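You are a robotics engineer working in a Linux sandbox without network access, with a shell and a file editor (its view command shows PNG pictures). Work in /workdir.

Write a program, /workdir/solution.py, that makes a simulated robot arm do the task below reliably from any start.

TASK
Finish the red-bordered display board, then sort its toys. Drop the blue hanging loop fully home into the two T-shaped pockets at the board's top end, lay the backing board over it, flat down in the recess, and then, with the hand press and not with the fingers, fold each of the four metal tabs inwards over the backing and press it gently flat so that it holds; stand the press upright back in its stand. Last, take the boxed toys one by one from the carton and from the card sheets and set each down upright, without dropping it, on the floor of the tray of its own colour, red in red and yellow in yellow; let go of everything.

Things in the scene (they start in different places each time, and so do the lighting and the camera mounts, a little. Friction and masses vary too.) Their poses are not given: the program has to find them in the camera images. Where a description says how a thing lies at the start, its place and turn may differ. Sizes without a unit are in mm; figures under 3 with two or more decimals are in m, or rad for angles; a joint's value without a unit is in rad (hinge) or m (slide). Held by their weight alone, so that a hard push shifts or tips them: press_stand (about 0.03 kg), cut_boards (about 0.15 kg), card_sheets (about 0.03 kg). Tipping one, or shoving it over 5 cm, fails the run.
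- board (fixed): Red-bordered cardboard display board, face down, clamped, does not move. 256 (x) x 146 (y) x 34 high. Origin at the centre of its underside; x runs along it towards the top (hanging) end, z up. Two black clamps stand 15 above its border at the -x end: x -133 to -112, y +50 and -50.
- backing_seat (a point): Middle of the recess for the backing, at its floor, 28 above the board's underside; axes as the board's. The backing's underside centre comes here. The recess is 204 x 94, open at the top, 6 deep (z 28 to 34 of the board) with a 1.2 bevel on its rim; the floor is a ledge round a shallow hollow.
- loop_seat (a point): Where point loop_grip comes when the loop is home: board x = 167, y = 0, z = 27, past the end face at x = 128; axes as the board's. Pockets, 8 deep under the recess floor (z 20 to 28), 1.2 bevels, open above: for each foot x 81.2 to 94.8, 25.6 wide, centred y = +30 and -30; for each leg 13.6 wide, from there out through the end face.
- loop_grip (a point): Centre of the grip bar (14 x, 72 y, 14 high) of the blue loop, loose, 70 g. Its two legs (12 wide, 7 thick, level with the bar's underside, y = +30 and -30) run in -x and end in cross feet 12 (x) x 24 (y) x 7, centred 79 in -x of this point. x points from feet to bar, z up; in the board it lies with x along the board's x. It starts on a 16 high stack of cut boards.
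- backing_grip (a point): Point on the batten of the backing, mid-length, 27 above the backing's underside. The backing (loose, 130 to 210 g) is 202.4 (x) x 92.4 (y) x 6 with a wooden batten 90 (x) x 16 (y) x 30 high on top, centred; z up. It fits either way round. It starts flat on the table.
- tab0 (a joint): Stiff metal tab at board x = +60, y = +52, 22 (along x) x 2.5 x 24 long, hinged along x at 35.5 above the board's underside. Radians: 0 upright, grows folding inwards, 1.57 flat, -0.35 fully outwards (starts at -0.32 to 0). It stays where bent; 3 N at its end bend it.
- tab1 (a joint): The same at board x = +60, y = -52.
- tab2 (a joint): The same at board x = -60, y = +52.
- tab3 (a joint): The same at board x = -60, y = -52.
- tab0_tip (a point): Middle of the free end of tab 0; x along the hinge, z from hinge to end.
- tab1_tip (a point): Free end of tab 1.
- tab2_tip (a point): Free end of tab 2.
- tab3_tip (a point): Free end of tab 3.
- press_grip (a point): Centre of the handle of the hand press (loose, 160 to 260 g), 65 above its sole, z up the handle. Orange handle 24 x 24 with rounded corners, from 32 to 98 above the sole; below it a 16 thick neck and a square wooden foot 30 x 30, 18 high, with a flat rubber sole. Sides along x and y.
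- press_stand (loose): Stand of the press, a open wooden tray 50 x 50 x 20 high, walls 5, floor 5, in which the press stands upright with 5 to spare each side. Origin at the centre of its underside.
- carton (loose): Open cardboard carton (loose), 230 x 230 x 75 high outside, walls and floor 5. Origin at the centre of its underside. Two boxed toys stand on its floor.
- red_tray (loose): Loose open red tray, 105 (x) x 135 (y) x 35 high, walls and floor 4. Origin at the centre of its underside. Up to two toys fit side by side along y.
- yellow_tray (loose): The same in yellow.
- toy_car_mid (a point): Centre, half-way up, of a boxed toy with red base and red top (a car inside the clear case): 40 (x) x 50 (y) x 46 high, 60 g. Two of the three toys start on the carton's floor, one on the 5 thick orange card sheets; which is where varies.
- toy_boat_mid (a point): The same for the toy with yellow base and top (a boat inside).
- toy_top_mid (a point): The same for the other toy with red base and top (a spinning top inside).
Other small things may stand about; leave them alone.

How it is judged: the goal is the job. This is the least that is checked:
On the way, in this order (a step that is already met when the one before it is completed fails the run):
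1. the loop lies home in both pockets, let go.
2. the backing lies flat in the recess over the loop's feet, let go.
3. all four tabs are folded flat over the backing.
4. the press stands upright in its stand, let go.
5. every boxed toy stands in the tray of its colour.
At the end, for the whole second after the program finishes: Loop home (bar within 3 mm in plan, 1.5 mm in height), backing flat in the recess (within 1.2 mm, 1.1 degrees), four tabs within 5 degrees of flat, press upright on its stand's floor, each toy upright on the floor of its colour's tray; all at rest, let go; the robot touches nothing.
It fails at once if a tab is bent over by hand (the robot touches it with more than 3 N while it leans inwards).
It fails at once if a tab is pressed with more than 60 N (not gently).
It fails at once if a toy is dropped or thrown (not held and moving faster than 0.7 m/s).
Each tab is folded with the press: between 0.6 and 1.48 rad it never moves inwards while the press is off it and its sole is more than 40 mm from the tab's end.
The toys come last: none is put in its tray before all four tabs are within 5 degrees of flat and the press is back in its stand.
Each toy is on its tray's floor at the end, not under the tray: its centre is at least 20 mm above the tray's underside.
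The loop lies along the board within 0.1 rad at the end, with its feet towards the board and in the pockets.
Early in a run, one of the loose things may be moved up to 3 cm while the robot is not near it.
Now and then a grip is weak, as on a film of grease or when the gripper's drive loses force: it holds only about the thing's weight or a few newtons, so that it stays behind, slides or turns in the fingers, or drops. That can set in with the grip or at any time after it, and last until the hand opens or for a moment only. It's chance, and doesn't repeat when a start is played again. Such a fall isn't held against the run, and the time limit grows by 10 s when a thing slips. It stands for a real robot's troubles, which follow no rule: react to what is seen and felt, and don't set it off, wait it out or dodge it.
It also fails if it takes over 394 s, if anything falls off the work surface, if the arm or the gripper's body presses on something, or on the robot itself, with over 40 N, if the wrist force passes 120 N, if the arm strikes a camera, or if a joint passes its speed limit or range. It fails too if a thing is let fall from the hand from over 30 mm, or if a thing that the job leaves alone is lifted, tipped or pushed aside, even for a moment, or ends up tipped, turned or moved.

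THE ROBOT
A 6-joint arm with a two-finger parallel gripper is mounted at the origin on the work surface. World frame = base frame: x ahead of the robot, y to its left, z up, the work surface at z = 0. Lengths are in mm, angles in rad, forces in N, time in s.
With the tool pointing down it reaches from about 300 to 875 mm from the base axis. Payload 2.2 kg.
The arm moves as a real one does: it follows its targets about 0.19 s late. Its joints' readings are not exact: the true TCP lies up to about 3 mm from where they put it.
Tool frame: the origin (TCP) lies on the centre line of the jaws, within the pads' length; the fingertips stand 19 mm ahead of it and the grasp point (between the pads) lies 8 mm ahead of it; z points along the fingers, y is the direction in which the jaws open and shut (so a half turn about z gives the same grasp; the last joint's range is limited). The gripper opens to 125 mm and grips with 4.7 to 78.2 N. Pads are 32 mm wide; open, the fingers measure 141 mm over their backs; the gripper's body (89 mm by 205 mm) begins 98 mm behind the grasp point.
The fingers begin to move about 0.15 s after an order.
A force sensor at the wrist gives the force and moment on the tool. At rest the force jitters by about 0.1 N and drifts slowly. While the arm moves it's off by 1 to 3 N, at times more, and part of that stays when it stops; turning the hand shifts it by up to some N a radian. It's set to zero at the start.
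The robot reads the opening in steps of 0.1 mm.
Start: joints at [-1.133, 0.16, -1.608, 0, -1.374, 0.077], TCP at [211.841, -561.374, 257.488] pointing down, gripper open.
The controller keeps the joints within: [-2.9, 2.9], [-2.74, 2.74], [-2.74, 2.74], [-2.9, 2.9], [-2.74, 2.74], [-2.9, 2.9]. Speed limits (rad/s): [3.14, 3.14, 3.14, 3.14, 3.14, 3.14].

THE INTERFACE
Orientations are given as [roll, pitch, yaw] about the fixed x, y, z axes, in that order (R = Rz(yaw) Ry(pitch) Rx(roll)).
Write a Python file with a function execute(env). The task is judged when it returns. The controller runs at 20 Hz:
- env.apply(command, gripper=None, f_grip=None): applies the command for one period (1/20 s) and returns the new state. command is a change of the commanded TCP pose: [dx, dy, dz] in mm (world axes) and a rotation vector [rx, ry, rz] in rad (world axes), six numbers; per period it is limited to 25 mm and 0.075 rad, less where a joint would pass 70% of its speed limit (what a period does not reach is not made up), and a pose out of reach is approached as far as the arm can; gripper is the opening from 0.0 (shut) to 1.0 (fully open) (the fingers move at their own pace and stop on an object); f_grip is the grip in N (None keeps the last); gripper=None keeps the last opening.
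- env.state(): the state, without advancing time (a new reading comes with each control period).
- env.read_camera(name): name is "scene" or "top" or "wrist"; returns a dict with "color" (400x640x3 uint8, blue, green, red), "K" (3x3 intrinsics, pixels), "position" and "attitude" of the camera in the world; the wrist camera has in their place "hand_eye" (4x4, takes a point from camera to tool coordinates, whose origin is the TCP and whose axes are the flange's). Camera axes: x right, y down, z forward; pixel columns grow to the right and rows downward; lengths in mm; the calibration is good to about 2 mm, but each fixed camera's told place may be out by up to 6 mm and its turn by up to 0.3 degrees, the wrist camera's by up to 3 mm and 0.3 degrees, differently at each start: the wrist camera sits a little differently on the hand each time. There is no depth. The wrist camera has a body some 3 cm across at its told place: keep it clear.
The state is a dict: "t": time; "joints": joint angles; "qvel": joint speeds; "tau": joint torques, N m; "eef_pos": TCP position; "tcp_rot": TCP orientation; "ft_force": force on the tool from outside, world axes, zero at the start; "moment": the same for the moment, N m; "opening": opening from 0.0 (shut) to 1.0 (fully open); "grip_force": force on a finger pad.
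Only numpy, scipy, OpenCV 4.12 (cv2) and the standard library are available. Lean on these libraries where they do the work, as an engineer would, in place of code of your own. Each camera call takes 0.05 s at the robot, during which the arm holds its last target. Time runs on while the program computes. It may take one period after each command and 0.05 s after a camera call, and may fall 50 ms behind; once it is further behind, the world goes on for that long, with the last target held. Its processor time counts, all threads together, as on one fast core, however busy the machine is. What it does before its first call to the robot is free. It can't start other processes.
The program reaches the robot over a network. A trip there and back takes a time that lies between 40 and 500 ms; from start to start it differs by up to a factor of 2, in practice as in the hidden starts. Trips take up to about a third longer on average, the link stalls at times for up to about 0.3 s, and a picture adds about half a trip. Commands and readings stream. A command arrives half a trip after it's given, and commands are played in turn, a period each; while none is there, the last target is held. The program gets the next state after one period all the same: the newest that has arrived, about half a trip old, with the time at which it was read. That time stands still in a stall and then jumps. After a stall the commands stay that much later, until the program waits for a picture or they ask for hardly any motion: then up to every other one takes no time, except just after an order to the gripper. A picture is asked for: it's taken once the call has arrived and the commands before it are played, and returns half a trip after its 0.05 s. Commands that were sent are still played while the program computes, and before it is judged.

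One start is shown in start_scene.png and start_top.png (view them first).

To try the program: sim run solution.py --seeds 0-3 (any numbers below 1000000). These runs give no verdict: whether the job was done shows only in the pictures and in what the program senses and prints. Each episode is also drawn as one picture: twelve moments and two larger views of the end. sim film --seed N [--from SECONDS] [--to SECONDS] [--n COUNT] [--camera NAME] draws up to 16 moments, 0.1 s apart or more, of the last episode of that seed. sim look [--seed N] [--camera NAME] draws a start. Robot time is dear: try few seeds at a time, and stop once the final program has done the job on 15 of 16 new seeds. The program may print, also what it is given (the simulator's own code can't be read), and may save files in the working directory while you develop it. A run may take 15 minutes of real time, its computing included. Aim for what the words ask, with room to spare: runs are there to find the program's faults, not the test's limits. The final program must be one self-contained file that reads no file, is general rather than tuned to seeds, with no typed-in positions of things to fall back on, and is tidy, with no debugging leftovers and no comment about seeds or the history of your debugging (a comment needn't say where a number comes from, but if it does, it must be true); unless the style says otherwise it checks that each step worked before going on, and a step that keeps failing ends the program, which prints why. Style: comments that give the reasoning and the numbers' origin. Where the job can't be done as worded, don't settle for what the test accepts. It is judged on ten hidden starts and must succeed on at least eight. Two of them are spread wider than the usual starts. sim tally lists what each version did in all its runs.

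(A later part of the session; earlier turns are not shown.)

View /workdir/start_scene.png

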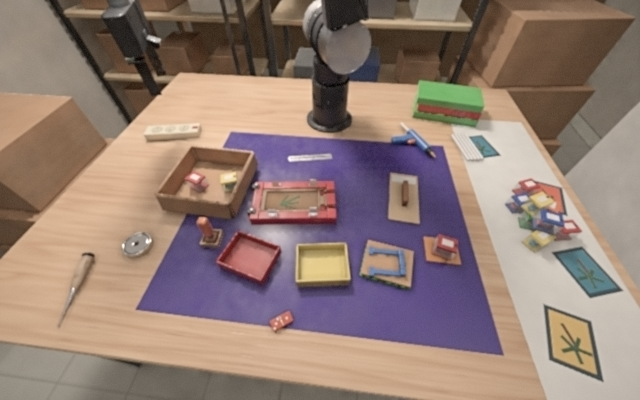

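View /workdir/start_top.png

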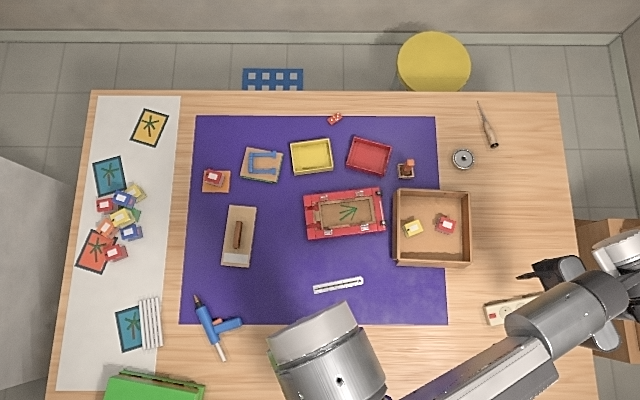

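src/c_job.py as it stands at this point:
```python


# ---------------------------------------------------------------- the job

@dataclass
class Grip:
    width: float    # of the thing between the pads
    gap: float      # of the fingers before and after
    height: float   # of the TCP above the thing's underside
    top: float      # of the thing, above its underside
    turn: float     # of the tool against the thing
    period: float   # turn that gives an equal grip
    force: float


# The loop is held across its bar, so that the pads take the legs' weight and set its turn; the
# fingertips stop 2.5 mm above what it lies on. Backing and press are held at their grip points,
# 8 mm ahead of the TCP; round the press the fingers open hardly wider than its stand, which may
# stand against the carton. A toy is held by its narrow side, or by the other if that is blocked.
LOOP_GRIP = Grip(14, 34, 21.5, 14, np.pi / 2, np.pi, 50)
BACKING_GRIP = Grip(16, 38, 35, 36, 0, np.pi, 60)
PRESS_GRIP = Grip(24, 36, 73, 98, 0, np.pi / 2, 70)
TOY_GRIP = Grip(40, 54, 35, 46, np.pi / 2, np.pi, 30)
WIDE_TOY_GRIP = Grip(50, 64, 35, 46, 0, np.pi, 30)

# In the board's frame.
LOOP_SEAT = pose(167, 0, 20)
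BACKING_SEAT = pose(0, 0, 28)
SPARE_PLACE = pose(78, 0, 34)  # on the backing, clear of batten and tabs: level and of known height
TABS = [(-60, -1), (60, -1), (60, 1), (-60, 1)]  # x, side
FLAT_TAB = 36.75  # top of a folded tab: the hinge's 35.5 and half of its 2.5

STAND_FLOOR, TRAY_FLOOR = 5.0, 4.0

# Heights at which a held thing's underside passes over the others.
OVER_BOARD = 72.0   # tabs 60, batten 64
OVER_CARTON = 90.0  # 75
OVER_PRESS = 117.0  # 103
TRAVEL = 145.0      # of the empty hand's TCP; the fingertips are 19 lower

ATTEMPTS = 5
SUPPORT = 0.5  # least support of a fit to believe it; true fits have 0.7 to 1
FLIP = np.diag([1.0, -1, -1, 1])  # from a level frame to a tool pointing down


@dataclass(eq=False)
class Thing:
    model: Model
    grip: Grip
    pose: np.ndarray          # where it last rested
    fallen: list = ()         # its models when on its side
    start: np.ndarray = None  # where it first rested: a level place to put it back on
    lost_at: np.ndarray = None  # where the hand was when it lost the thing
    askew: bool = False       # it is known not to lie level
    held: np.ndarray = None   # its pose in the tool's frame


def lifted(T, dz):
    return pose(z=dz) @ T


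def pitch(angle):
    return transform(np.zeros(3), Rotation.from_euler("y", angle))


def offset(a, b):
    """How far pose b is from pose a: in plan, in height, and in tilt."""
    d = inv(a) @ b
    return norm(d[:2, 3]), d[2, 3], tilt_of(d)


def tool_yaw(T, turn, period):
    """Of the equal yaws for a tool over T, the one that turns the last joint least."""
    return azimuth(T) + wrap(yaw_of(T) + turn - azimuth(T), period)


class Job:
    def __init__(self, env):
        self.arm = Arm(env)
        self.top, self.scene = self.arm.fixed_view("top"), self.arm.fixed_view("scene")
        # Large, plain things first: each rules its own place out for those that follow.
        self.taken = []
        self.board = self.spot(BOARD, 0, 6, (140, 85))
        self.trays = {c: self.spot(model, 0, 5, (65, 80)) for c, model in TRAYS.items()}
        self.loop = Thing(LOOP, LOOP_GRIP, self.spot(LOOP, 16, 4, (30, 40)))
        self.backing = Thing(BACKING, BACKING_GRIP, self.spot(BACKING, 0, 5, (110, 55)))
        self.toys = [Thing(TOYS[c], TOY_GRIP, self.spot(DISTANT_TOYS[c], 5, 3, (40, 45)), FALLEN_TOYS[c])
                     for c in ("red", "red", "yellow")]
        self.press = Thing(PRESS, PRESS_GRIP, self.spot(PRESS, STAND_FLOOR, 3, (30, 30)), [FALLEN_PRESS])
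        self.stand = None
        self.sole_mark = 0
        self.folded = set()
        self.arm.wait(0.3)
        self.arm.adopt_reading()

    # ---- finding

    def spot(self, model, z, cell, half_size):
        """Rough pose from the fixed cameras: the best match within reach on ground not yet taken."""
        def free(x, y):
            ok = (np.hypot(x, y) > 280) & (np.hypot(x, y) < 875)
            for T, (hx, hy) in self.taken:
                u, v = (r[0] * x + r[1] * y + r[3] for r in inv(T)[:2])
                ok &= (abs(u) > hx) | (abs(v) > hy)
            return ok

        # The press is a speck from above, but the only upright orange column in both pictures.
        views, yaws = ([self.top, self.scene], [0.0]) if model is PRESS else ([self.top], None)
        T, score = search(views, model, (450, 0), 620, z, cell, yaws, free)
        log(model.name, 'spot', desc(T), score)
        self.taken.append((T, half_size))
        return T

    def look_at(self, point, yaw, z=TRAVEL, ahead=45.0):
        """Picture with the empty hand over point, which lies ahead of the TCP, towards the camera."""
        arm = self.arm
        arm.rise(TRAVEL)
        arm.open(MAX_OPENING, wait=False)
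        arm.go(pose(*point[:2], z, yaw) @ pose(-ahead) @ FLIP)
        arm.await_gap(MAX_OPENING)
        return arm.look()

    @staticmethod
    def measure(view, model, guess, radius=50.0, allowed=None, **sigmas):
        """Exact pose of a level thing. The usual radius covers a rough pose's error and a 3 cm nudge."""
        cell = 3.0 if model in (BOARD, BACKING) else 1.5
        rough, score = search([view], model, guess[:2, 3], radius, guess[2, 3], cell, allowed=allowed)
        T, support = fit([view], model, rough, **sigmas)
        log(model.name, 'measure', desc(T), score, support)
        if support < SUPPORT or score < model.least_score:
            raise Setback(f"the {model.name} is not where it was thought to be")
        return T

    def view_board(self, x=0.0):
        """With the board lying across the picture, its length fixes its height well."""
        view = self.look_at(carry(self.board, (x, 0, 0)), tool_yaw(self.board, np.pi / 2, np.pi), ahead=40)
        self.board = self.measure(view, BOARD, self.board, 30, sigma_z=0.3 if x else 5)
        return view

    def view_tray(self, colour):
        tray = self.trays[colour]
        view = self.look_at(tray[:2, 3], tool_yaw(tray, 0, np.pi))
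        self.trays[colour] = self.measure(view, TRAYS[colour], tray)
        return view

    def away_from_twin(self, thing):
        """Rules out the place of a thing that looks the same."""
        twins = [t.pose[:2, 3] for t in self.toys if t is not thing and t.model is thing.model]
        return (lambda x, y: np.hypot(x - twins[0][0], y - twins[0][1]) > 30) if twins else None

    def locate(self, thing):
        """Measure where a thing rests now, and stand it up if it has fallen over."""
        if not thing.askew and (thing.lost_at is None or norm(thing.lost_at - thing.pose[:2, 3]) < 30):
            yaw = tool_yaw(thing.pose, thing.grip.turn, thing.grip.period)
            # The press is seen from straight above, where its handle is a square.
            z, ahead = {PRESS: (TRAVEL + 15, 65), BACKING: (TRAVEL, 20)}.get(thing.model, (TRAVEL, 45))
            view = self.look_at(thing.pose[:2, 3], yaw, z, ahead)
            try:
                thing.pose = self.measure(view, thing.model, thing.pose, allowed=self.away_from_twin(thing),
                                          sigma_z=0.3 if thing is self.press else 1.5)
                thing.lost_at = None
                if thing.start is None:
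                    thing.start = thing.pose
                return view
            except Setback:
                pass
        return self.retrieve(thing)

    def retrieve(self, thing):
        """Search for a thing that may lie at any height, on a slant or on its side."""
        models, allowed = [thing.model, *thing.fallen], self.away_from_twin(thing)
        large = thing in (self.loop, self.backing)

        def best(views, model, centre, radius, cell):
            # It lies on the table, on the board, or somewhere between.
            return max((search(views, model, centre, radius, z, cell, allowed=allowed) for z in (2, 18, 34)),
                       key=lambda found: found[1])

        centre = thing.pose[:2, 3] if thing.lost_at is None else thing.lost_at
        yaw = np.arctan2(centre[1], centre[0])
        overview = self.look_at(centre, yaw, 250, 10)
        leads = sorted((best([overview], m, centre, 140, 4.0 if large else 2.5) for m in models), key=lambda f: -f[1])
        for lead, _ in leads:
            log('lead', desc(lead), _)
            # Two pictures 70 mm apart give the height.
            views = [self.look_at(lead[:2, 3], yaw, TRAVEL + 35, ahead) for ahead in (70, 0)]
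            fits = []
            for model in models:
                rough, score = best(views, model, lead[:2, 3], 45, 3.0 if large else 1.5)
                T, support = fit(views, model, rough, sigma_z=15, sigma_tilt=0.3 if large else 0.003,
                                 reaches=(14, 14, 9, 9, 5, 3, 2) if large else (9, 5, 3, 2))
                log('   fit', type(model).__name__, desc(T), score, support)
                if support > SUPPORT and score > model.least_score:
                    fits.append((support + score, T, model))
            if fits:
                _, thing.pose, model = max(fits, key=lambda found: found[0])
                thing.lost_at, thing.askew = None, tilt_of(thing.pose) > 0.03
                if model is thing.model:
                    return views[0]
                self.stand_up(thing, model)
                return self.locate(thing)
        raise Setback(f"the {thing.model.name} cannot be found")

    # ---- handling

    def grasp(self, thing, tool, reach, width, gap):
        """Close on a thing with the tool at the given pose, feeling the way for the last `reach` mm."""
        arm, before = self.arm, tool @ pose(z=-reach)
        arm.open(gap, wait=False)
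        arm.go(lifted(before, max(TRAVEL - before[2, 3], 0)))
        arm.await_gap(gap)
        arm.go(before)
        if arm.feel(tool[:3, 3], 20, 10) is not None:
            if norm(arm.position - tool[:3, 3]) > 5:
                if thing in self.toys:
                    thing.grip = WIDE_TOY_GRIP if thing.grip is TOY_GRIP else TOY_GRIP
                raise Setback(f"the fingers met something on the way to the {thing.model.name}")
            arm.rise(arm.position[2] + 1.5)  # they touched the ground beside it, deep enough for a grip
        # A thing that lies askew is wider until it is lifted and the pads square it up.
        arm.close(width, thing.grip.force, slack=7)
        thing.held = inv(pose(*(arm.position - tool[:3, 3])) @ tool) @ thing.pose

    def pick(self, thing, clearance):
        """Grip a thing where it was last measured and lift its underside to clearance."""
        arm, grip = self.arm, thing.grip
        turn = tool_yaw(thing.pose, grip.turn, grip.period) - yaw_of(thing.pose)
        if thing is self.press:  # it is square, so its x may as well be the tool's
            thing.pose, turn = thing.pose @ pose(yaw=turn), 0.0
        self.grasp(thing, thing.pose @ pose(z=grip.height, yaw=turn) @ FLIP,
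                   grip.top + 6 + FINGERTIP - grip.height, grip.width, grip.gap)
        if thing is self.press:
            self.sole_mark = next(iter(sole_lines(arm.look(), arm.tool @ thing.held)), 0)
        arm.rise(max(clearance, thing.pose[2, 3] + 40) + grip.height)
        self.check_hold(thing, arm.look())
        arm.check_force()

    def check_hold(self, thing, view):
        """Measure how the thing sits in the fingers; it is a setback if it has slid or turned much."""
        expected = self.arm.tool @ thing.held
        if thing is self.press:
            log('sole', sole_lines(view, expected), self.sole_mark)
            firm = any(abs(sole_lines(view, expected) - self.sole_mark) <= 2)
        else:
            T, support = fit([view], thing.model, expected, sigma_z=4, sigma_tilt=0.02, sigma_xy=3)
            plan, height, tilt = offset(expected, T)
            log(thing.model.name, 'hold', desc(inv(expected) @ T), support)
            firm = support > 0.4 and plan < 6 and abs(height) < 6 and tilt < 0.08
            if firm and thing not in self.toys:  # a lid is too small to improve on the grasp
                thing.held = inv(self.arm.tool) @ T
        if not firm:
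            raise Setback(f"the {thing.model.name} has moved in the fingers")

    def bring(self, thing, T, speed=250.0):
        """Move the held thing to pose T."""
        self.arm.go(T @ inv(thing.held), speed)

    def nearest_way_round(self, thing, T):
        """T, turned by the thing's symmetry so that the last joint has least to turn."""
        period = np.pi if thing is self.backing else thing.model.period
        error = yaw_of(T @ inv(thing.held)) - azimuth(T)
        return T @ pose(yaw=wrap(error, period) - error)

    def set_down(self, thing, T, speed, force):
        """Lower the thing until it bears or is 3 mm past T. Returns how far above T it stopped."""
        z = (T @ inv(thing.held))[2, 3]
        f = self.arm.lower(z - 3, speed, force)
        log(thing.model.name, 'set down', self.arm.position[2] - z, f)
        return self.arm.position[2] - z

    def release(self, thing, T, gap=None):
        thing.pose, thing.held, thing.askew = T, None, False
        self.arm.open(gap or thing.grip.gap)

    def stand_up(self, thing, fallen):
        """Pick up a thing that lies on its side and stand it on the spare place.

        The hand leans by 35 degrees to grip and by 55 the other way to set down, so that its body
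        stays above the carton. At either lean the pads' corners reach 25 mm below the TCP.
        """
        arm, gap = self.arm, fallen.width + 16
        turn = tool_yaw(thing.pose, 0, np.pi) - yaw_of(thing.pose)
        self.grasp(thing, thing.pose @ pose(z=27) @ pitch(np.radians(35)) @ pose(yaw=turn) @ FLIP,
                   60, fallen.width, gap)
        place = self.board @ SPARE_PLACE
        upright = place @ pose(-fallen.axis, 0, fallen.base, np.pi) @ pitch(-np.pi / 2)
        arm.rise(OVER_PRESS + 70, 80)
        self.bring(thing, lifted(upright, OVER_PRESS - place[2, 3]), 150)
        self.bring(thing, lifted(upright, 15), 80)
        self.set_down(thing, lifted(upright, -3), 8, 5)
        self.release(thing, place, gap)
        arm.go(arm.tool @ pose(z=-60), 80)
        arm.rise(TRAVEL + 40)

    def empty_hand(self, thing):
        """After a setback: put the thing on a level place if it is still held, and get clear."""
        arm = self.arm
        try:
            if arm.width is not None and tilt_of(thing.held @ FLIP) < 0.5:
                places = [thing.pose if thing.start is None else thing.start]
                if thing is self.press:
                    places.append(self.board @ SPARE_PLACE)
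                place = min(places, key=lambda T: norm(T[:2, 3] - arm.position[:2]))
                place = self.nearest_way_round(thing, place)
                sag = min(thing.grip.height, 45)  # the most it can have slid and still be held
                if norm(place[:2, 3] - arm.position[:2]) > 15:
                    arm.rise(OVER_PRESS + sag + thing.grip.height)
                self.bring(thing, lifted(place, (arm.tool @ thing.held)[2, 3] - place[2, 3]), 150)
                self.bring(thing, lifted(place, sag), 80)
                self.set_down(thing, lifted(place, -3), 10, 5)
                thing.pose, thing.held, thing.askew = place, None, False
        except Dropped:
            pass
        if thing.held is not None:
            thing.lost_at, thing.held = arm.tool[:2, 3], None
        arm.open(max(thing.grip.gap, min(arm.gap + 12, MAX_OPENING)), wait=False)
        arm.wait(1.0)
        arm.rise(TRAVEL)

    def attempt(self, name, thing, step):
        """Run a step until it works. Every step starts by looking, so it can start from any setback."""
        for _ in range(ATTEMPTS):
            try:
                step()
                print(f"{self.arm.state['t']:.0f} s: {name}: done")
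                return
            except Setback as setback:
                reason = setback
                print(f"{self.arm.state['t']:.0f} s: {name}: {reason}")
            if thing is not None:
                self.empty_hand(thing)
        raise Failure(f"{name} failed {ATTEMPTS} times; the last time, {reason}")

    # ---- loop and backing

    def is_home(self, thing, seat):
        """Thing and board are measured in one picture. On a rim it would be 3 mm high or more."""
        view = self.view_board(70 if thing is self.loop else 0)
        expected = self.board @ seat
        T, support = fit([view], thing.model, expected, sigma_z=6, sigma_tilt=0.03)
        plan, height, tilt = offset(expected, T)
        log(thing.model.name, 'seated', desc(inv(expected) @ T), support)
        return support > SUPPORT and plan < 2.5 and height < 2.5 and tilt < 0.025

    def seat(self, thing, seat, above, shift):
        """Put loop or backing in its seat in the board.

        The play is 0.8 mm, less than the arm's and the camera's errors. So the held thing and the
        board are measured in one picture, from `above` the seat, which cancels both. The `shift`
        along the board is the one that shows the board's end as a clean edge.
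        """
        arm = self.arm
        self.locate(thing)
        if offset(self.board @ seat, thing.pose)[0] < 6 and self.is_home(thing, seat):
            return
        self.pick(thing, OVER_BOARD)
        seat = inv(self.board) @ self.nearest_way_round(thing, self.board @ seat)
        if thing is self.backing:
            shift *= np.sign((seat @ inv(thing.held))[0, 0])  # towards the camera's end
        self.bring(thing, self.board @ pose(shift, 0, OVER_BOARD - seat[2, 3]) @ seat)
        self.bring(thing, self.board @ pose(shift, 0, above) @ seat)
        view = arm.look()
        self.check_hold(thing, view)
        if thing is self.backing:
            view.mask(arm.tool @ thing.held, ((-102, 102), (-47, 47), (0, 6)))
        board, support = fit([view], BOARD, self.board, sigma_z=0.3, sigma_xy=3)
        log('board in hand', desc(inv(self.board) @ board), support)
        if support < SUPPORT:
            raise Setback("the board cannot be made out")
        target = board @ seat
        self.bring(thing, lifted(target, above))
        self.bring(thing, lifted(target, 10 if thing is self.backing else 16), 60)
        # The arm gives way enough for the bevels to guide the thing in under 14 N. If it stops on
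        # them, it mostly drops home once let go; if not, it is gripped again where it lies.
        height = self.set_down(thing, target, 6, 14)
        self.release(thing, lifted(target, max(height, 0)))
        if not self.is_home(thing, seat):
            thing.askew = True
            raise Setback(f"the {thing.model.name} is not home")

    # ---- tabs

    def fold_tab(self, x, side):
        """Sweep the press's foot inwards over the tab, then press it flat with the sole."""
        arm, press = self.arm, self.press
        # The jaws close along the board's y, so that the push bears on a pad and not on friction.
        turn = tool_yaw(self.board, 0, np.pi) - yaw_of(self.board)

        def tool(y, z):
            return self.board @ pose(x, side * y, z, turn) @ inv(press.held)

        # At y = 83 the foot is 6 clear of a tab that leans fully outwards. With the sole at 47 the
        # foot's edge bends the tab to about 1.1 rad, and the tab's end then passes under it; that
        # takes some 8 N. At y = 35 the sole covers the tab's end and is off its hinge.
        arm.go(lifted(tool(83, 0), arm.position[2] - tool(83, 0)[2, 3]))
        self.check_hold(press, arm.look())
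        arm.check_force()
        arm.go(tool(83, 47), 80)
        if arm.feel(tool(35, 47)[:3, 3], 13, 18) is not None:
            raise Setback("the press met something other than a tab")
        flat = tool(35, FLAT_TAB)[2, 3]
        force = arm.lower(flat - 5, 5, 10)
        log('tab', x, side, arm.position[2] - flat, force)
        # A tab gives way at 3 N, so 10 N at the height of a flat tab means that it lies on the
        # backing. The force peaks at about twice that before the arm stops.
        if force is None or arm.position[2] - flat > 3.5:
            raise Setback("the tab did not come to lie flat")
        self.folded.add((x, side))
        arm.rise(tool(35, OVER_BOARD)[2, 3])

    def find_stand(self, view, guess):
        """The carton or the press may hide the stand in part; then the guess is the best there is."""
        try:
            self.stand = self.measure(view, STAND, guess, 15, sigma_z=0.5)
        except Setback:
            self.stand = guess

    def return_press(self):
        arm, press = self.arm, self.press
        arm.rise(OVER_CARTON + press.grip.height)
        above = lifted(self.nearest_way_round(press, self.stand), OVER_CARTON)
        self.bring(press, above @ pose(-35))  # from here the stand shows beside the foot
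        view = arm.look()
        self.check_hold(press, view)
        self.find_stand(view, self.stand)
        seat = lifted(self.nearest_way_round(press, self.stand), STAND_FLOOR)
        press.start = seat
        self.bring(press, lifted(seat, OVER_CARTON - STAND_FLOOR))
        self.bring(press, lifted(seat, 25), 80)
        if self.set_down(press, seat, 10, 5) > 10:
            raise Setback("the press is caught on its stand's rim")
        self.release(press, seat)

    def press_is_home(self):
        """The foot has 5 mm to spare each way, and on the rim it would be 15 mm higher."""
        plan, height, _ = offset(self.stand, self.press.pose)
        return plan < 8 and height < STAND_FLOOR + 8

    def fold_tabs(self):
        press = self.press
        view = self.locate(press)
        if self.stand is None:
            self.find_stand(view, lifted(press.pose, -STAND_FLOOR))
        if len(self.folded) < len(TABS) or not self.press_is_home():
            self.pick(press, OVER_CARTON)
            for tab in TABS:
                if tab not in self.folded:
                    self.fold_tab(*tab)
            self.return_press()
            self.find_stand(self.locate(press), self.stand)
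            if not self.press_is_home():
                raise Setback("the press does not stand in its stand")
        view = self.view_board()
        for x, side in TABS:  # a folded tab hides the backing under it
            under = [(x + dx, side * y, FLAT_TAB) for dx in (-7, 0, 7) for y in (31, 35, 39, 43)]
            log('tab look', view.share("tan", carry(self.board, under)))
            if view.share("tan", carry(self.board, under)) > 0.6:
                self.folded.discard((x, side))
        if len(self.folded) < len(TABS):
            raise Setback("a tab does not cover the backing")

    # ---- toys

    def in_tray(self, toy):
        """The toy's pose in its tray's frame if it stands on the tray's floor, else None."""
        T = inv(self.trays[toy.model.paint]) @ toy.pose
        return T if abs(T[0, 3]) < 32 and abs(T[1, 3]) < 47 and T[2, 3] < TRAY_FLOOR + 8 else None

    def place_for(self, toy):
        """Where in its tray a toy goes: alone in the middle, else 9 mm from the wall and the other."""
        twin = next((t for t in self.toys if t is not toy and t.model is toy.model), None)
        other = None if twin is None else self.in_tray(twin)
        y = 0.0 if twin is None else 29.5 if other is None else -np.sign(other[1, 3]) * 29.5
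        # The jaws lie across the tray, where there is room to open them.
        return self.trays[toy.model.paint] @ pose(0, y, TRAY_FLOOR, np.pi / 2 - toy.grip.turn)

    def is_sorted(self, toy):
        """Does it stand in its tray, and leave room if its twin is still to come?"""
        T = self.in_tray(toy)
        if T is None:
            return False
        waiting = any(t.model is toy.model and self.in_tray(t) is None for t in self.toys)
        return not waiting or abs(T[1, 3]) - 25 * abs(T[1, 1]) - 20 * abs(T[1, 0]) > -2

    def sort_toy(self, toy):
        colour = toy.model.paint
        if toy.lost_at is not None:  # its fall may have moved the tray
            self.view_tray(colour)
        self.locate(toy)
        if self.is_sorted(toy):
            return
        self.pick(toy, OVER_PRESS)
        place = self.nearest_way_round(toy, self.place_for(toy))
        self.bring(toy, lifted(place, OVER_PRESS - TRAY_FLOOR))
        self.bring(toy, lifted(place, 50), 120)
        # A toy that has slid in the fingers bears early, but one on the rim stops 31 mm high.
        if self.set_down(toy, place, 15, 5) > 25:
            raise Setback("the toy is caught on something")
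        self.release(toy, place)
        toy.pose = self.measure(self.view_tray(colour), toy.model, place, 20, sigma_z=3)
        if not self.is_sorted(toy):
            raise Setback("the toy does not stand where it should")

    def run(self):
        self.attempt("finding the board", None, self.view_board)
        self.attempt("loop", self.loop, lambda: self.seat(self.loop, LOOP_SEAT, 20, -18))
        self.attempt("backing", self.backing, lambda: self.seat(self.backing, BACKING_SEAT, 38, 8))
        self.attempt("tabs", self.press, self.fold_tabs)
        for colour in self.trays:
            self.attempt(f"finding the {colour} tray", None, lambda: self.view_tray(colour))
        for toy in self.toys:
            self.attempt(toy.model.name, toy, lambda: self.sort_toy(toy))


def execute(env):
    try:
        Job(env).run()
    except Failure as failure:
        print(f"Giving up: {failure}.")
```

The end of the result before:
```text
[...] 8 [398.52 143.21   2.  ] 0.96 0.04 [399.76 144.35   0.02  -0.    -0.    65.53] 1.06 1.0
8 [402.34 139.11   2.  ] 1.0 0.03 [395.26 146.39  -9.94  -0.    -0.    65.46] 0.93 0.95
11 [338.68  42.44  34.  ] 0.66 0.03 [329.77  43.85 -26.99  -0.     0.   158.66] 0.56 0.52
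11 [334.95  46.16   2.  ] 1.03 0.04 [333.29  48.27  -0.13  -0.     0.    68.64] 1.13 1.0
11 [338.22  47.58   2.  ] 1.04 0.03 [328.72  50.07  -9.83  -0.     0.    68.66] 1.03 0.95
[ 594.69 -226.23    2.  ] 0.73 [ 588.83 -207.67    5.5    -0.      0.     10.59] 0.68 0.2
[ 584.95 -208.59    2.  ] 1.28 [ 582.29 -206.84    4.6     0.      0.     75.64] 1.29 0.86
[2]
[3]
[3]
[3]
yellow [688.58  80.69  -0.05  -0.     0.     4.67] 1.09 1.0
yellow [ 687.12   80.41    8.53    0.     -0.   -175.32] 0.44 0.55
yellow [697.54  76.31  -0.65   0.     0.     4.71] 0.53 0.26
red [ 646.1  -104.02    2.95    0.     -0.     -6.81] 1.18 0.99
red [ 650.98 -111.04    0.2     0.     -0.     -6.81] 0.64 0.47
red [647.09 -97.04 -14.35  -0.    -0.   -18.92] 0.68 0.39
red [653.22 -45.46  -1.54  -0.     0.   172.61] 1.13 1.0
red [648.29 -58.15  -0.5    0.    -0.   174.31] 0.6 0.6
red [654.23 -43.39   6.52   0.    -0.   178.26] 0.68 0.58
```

```bash
cd /workdir; sed -i 's/if support > SUPPORT and score > model.least_score:/if support > SUPPORT and score > model.least_score and T[2, 3] > -6:/' src/c_job.py
cat > dev/go.sh <<'E'
cd /workdir; cat src/a_vision.py src/b_arm.py src/c_job.py dev/rec.py > dev/run.py
for s in "$@"; do sim run dev/run.py --seeds $s > dev/out_$s.txt 2>&1 & done; wait
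E
time sh dev/go.sh 1 3 21; cat dev/out_1.txt dev/out_3.txt dev/out_21.txt | grep -v spot
```

```text
seed 1: ran (240.4 s, 3.79 s of it while the program computed)
  peaks (forces smoothed over 0.04 s; joint_speed as a share of its limit): {'wrist_N': 22.13, 'joint_speed': 0.49}
  printed:
          board measure [493.81 -52.87  -0.2    0.01  -0.02  97.91] 1.04 0.96
    9 s: finding the board: done
          loop measure [619.1  256.24  15.92  -0.     0.    89.98] 1.23 0.85
          loop hold [ 0.07  0.09  0.77  0.67 -0.33 -0.19] 0.94
          loop hold [ 0.1  -0.16  0.69 -0.33  0.01  0.11] 0.83
          board in hand [-1.52 -0.85 -0.02  0.02  0.01  0.06] 0.94
          loop set down 0.29 [-3.07  1.23 14.39]
          board measure [494.28 -53.35  -0.23   0.03  -0.07  97.91] 0.93 0.97
          loop seated [-0.12 -0.7  -0.12  0.26 -0.16  0.11] 0.84
    32 s: loop: done
          backing measure [385.65 279.22  -0.03  -0.     0.03   8.54] 1.15 1.0
          backing hold [-0.12  0.16  0.12 -0.12 -0.32  0.07] 0.98
    44 s: backing: the fingers have closed on nothing
          backing measure [385.45 279.47  -0.04  -0.01   0.01   8.09] 1.15 1.0
          backing hold [ 0.08  0.17  0.15 -0.08 -0.27  0.07] 0.98
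          backing hold [-0.14 -0.09 -0.02  0.14  0.05 -0.01] 0.98
          board in hand [ 1.   -0.87  0.12 -0.01  0.03 -0.01] 0.99
          backing set down 0.14 [-3.7   1.26 13.47]
          board measure [493.57 -52.96  -0.33  -0.01  -0.03  97.88] 0.85 0.97
          backing seated [0.03 0.65 0.05 0.3  0.29 0.05] 1.0
    69 s: backing: done
          press measure [ 623.07 -276.87    5.      0.      0.     91.77] 0.98 0.98
          stand measure [ 622.45 -275.93    0.     -0.     -0.     86.28] 0.49 0.82
          sole [3] 3
          sole [3] 3
          tab -60 -1 -0.04 [-3.94  0.22 10.33]
          sole [3] 3
          tab 60 -1 -0.14 [-4.17 -0.12 10.04]
          sole [3] 3
          tab 60 1 -0.31 [ 0.22  0.67 10.15]
          sole [3] 3
          tab -60 1 -0.23 [ 0.09  1.63 10.44]
          sole [3] 3
          stand measure [ 621.34 -275.74    0.03    0.      0.     -2.9 ] 0.51 0.89
          press set down -0.15 [-0.91  1.02  6.67]
          press measure [ 622.99 -275.83    5.04    0.     -0.     87.8 ] 0.97 0.78
          stand measure [ 623.46 -275.8     0.04    0.     -0.     -1.22] 0.45 0.8
          board measure [493.61 -52.93  -0.43  -0.01  -0.01  97.91] 0.85 0.89
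          tab look 0.0
          tab look 0.0
          tab look 0.0
          tab look 0.0
    147 s: tabs: done
          red tray measure [710.91  65.22   0.17  -0.01  -0.    16.29] 0.99 1.0
    150 s: finding the red tray: done
          yellow tray measure [ 700.24 -140.24    0.87    0.      0.      5.56] 1.0 1.0
    153 s: finding the yellow tray: done
          red toy measure [ 490.71 -281.2     5.01   -0.      0.    164.74] 1.29 1.0
          red toy hold [ 0.    0.02  0.66 -0.04 -0.   -0.06] 1.0
          red toy set down -0.05 [-1.68  0.22  9.06]
          red tray measure [710.91  65.36   0.1   -0.01  -0.    16.24] 0.96 1.0
          red toy measure [700.48  98.67   4.13  -0.     0.    16.1 ] 1.14 0.81
    178 s: red toy: done
          red toy measure [602.89 370.09   4.53   0.     0.   158.4 ] 1.28 0.99
    188 s: red toy: the grip is down to 1 N
          red toy measure [601.98 370.29   4.52  -0.    -0.   158.99] 1.28 0.98
          red toy hold [ 0.53  1.15 -0.31 -0.19  0.03  0.49] 1.0
          red toy set down -0.72 [-0.25  0.22  8.73]
          red tray measure [710.97  65.26   0.49  -0.    -0.01  16.34] 0.93 1.0
          red toy measure [718.93  36.74   2.44   0.    -0.    16.52] 1.11 0.98
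    214 s: red toy: done
          yellow toy measure [ 455.08 -383.72    4.78   -0.     -0.     19.25] 1.3 1.0
          yellow toy hold [ 0.   -0.14 -1.81 -0.09 -0.01 -0.  ] 1.0
          yellow toy set down 2.18 [-1.17  1.77  6.76]
          yellow tray measure [ 700.19 -140.33    1.06   -0.01    0.      5.57] 0.97 1.0
          yellow toy measure [ 701.07 -140.99    2.54   -0.      0.      5.59] 1.1 0.98
    239 s: yellow toy: done
    key 206942
seed 1 drawn, picture: /workdir/pics/film_56_1.png
1 run
seed 3: ran (253.74 s, 3.23 s of it while the program computed)
  peaks (forces smoothed over 0.04 s; joint_speed as a share of its limit): {'wrist_N': 19.11, 'joint_speed': 0.5}
  printed:
          board measure [526.24 -38.6    0.92   0.02  -0.01  91.57] 0.96 0.93
    8 s: finding the board: done
          loop measure [680.3  222.09  16.26   0.01   0.01  88.16] 1.24 0.99
    16 s: loop: the grip is down to 3 N
          loop measure [680.47 223.24  16.21   0.    -0.    88.15] 1.24 0.98
          loop hold [ 0.24  0.46  0.67  0.81 -0.03  0.02] 0.96
          loop hold [ 0.12 -0.17  0.27 -0.03  0.18 -0.03] 0.93
          board in hand [-1.42 -1.02 -0.01  0.02  0.    0.04] 0.93
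          loop set down -0.45 [-2.88  0.85 13.68]
          board measure [526.83 -39.01   0.82   0.02  -0.08  91.57] 0.89 0.96
          loop seated [ 0.24 -1.14 -0.38 -0.04 -0.03 -0.17] 0.89
    39 s: loop: done
          backing measure [371.91 350.7    1.01  -0.01   0.04  32.65] 1.16 1.0
          backing hold [0.   0.57 0.16 0.05 0.   0.  ] 0.99
          backing hold [-0.16 -0.02 -0.25 -0.06 -0.32 -0.03] 0.99
          board in hand [ 0.24 -0.98  0.08 -0.01  0.02 -0.04] 0.99
          backing set down -0.09 [-2.91  1.3  14.01]
          board measure [526.35 -38.55   0.76   0.01  -0.01  91.58] 0.82 0.97
          backing seated [-0.11  0.94  0.01  0.16  0.23 -0.02] 1.0
    63 s: backing: done
          press measure [ 651.68 -287.45    5.     -0.     -0.     83.43] 0.85 0.7
          stand measure [ 652.38 -287.6     0.12    0.     -0.     84.54] 0.87 1.0
          sole [4] 4
          sole [3] 4
          tab -60 -1 -5.0 None
    88 s: tabs: the tab did not come to lie flat
          press set down -1.62 [-1.01 -0.07  5.14]
          press measure [524.39  40.09  34.78   0.01   0.     0.23] 0.85 0.84
          sole [4] 4
          sole [3] 4
          tab -60 -1 0.0 [-2.96  0.95 10.13]
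          sole [3] 4
          tab 60 -1 -0.04 [-4.67  0.34  9.65]
          sole [3] 4
          tab 60 1 -0.28 [ 0.25  0.37 10.26]
          sole [3] 4
          tab -60 1 -0.24 [0.76 0.9  9.95]
          sole [3] 4
          stand measure [ 651.31 -287.24    0.17   -0.     -0.     83.54] 0.93 1.0
          press set down 0.85 [-0.99  0.55  5.38]
          press measure [ 651.46 -287.16    5.17    0.      0.     85.64] 0.86 1.0
          stand measure [ 652.33 -287.46    0.28    0.     -0.     82.34] 0.9 1.0
          board measure [526.3  -38.52   0.89   0.02  -0.02  91.57] 0.82 0.88
          tab look 0.0
          tab look 0.0
          tab look 0.0
          tab look 0.0
    173 s: tabs: done
          red tray measure [690.89  25.36   1.43   0.     0.01   0.01] 1.0 1.0
    175 s: finding the red tray: done
          yellow tray measure [ 687.27 -150.77    1.7     0.      0.01    3.62] 1.0 1.0
    178 s: finding the yellow tray: done
          red toy measure [ 359.88 -378.99    4.57   -0.      0.      9.73] 1.29 0.99
          red toy hold [ 0.    0.15  1.19  0.05  0.01 -0.19] 0.97
          red toy set down -1.69 [-0.39  1.55 11.44]
          red tray measure [690.99  25.06   2.05  -0.     0.    -0.21] 0.97 1.0
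          red toy measure [691.14  63.33   5.51  -0.     0.    -0.08] 1.15 0.78
    203 s: red toy: done
          red toy measure [ 405.68 -271.48    4.54   -0.     -0.    157.1 ] 1.28 1.0
          red toy hold [ 0.01 -0.7   0.84  0.05  0.01  0.65] 0.95
          red toy set down -2.29 [0.   0.6  5.09]
          red tray measure [690.99  25.09   2.04   0.    -0.    -0.14] 0.94 1.0
          red toy measure [ 691.28   -3.72    4.38   -0.     -0.   -179.65] 1.11 1.0
    227 s: red toy: done
          yellow toy measure [588.8  366.84   4.88  -0.     0.     4.66] 1.29 1.0
          yellow toy hold [ 0.   -0.88  0.57  0.09  0.01  0.13] 1.0
          yellow toy set down -1.78 [0.16 0.05 5.3 ]
          yellow tray measure [ 687.33 -150.82    1.78   -0.     -0.      3.64] 0.97 1.0
          yellow toy measure [ 687.71 -150.18    4.63    0.     -0.   -177.05] 1.09 1.0
    252 s: yellow toy: done
    key 231401
seed 3 drawn, picture: /workdir/pics/film_57_3.png
1 run
seed 21: ran (64.43 s, 4.28 s of it while the program computed)
  peaks (forces smoothed over 0.04 s; joint_speed as a share of its limit): {'wrist_N': 1.31, 'joint_speed': 0.45}
  printed:
          board measure [532.58  49.52  -0.44   0.01   0.02  83.13] 1.02 0.93
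    8 s: finding the board: done
          loop measure [ 84.19 336.73  15.96  -0.    -0.   107.42] 0.74 0.29
          lead [ 91.46 340.79  34.     0.     0.   106.36] 0.77
             fit Model [ 88.3  337.42  17.42 -36.74  -7.67 105.98] 0.75 0.24
    19 s: loop: the loop cannot be found
          loop measure [ 84.44 336.44  15.94   0.    -0.   107.03] 0.74 0.27
          lead [ 91.46 340.79  34.     0.     0.   106.36] 0.77
             fit Model [ 92.41 343.05  19.55 -49.35  -8.08 105.4 ] 0.75 0.24
    29 s: loop: the loop cannot be found
          loop measure [ 84.77 336.89  15.87   0.    -0.   106.15] 0.74 0.25
          lead [ 91.46 340.79  34.     0.     0.   106.36] 0.77
             fit Model [ 89.32 334.77  16.64 -38.79 -14.28 106.12] 0.75 0.26
    40 s: loop: the loop cannot be found
          loop measure [ 84.69 335.75  16.13  -0.     0.   107.21] 0.74 0.25
          lead [ 91.46 340.79  34.     0.     0.   106.36] 0.77
             fit Model [ 88.72 334.94  16.73 -37.19 -12.81 106.13] 0.75 0.23
    51 s: loop: the loop cannot be found
          loop measure [ 84.67 335.72  16.16  -0.     0.   107.28] 0.74 0.27
          lead [ 91.46 340.79  34.     0.     0.   106.36] 0.77
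             fit Model [ 89.26 335.8   17.42 -38.44 -13.63 105.75] 0.75 0.24
    62 s: loop: the loop cannot be found
    Giving up: loop failed 5 times; the last time, the loop cannot be found.
    key 238781
seed 21 drawn, picture: /workdir/pics/film_55_21.png
1 run

real	5m18.325s
user	0m0.079s
sys	0m0.050s
```

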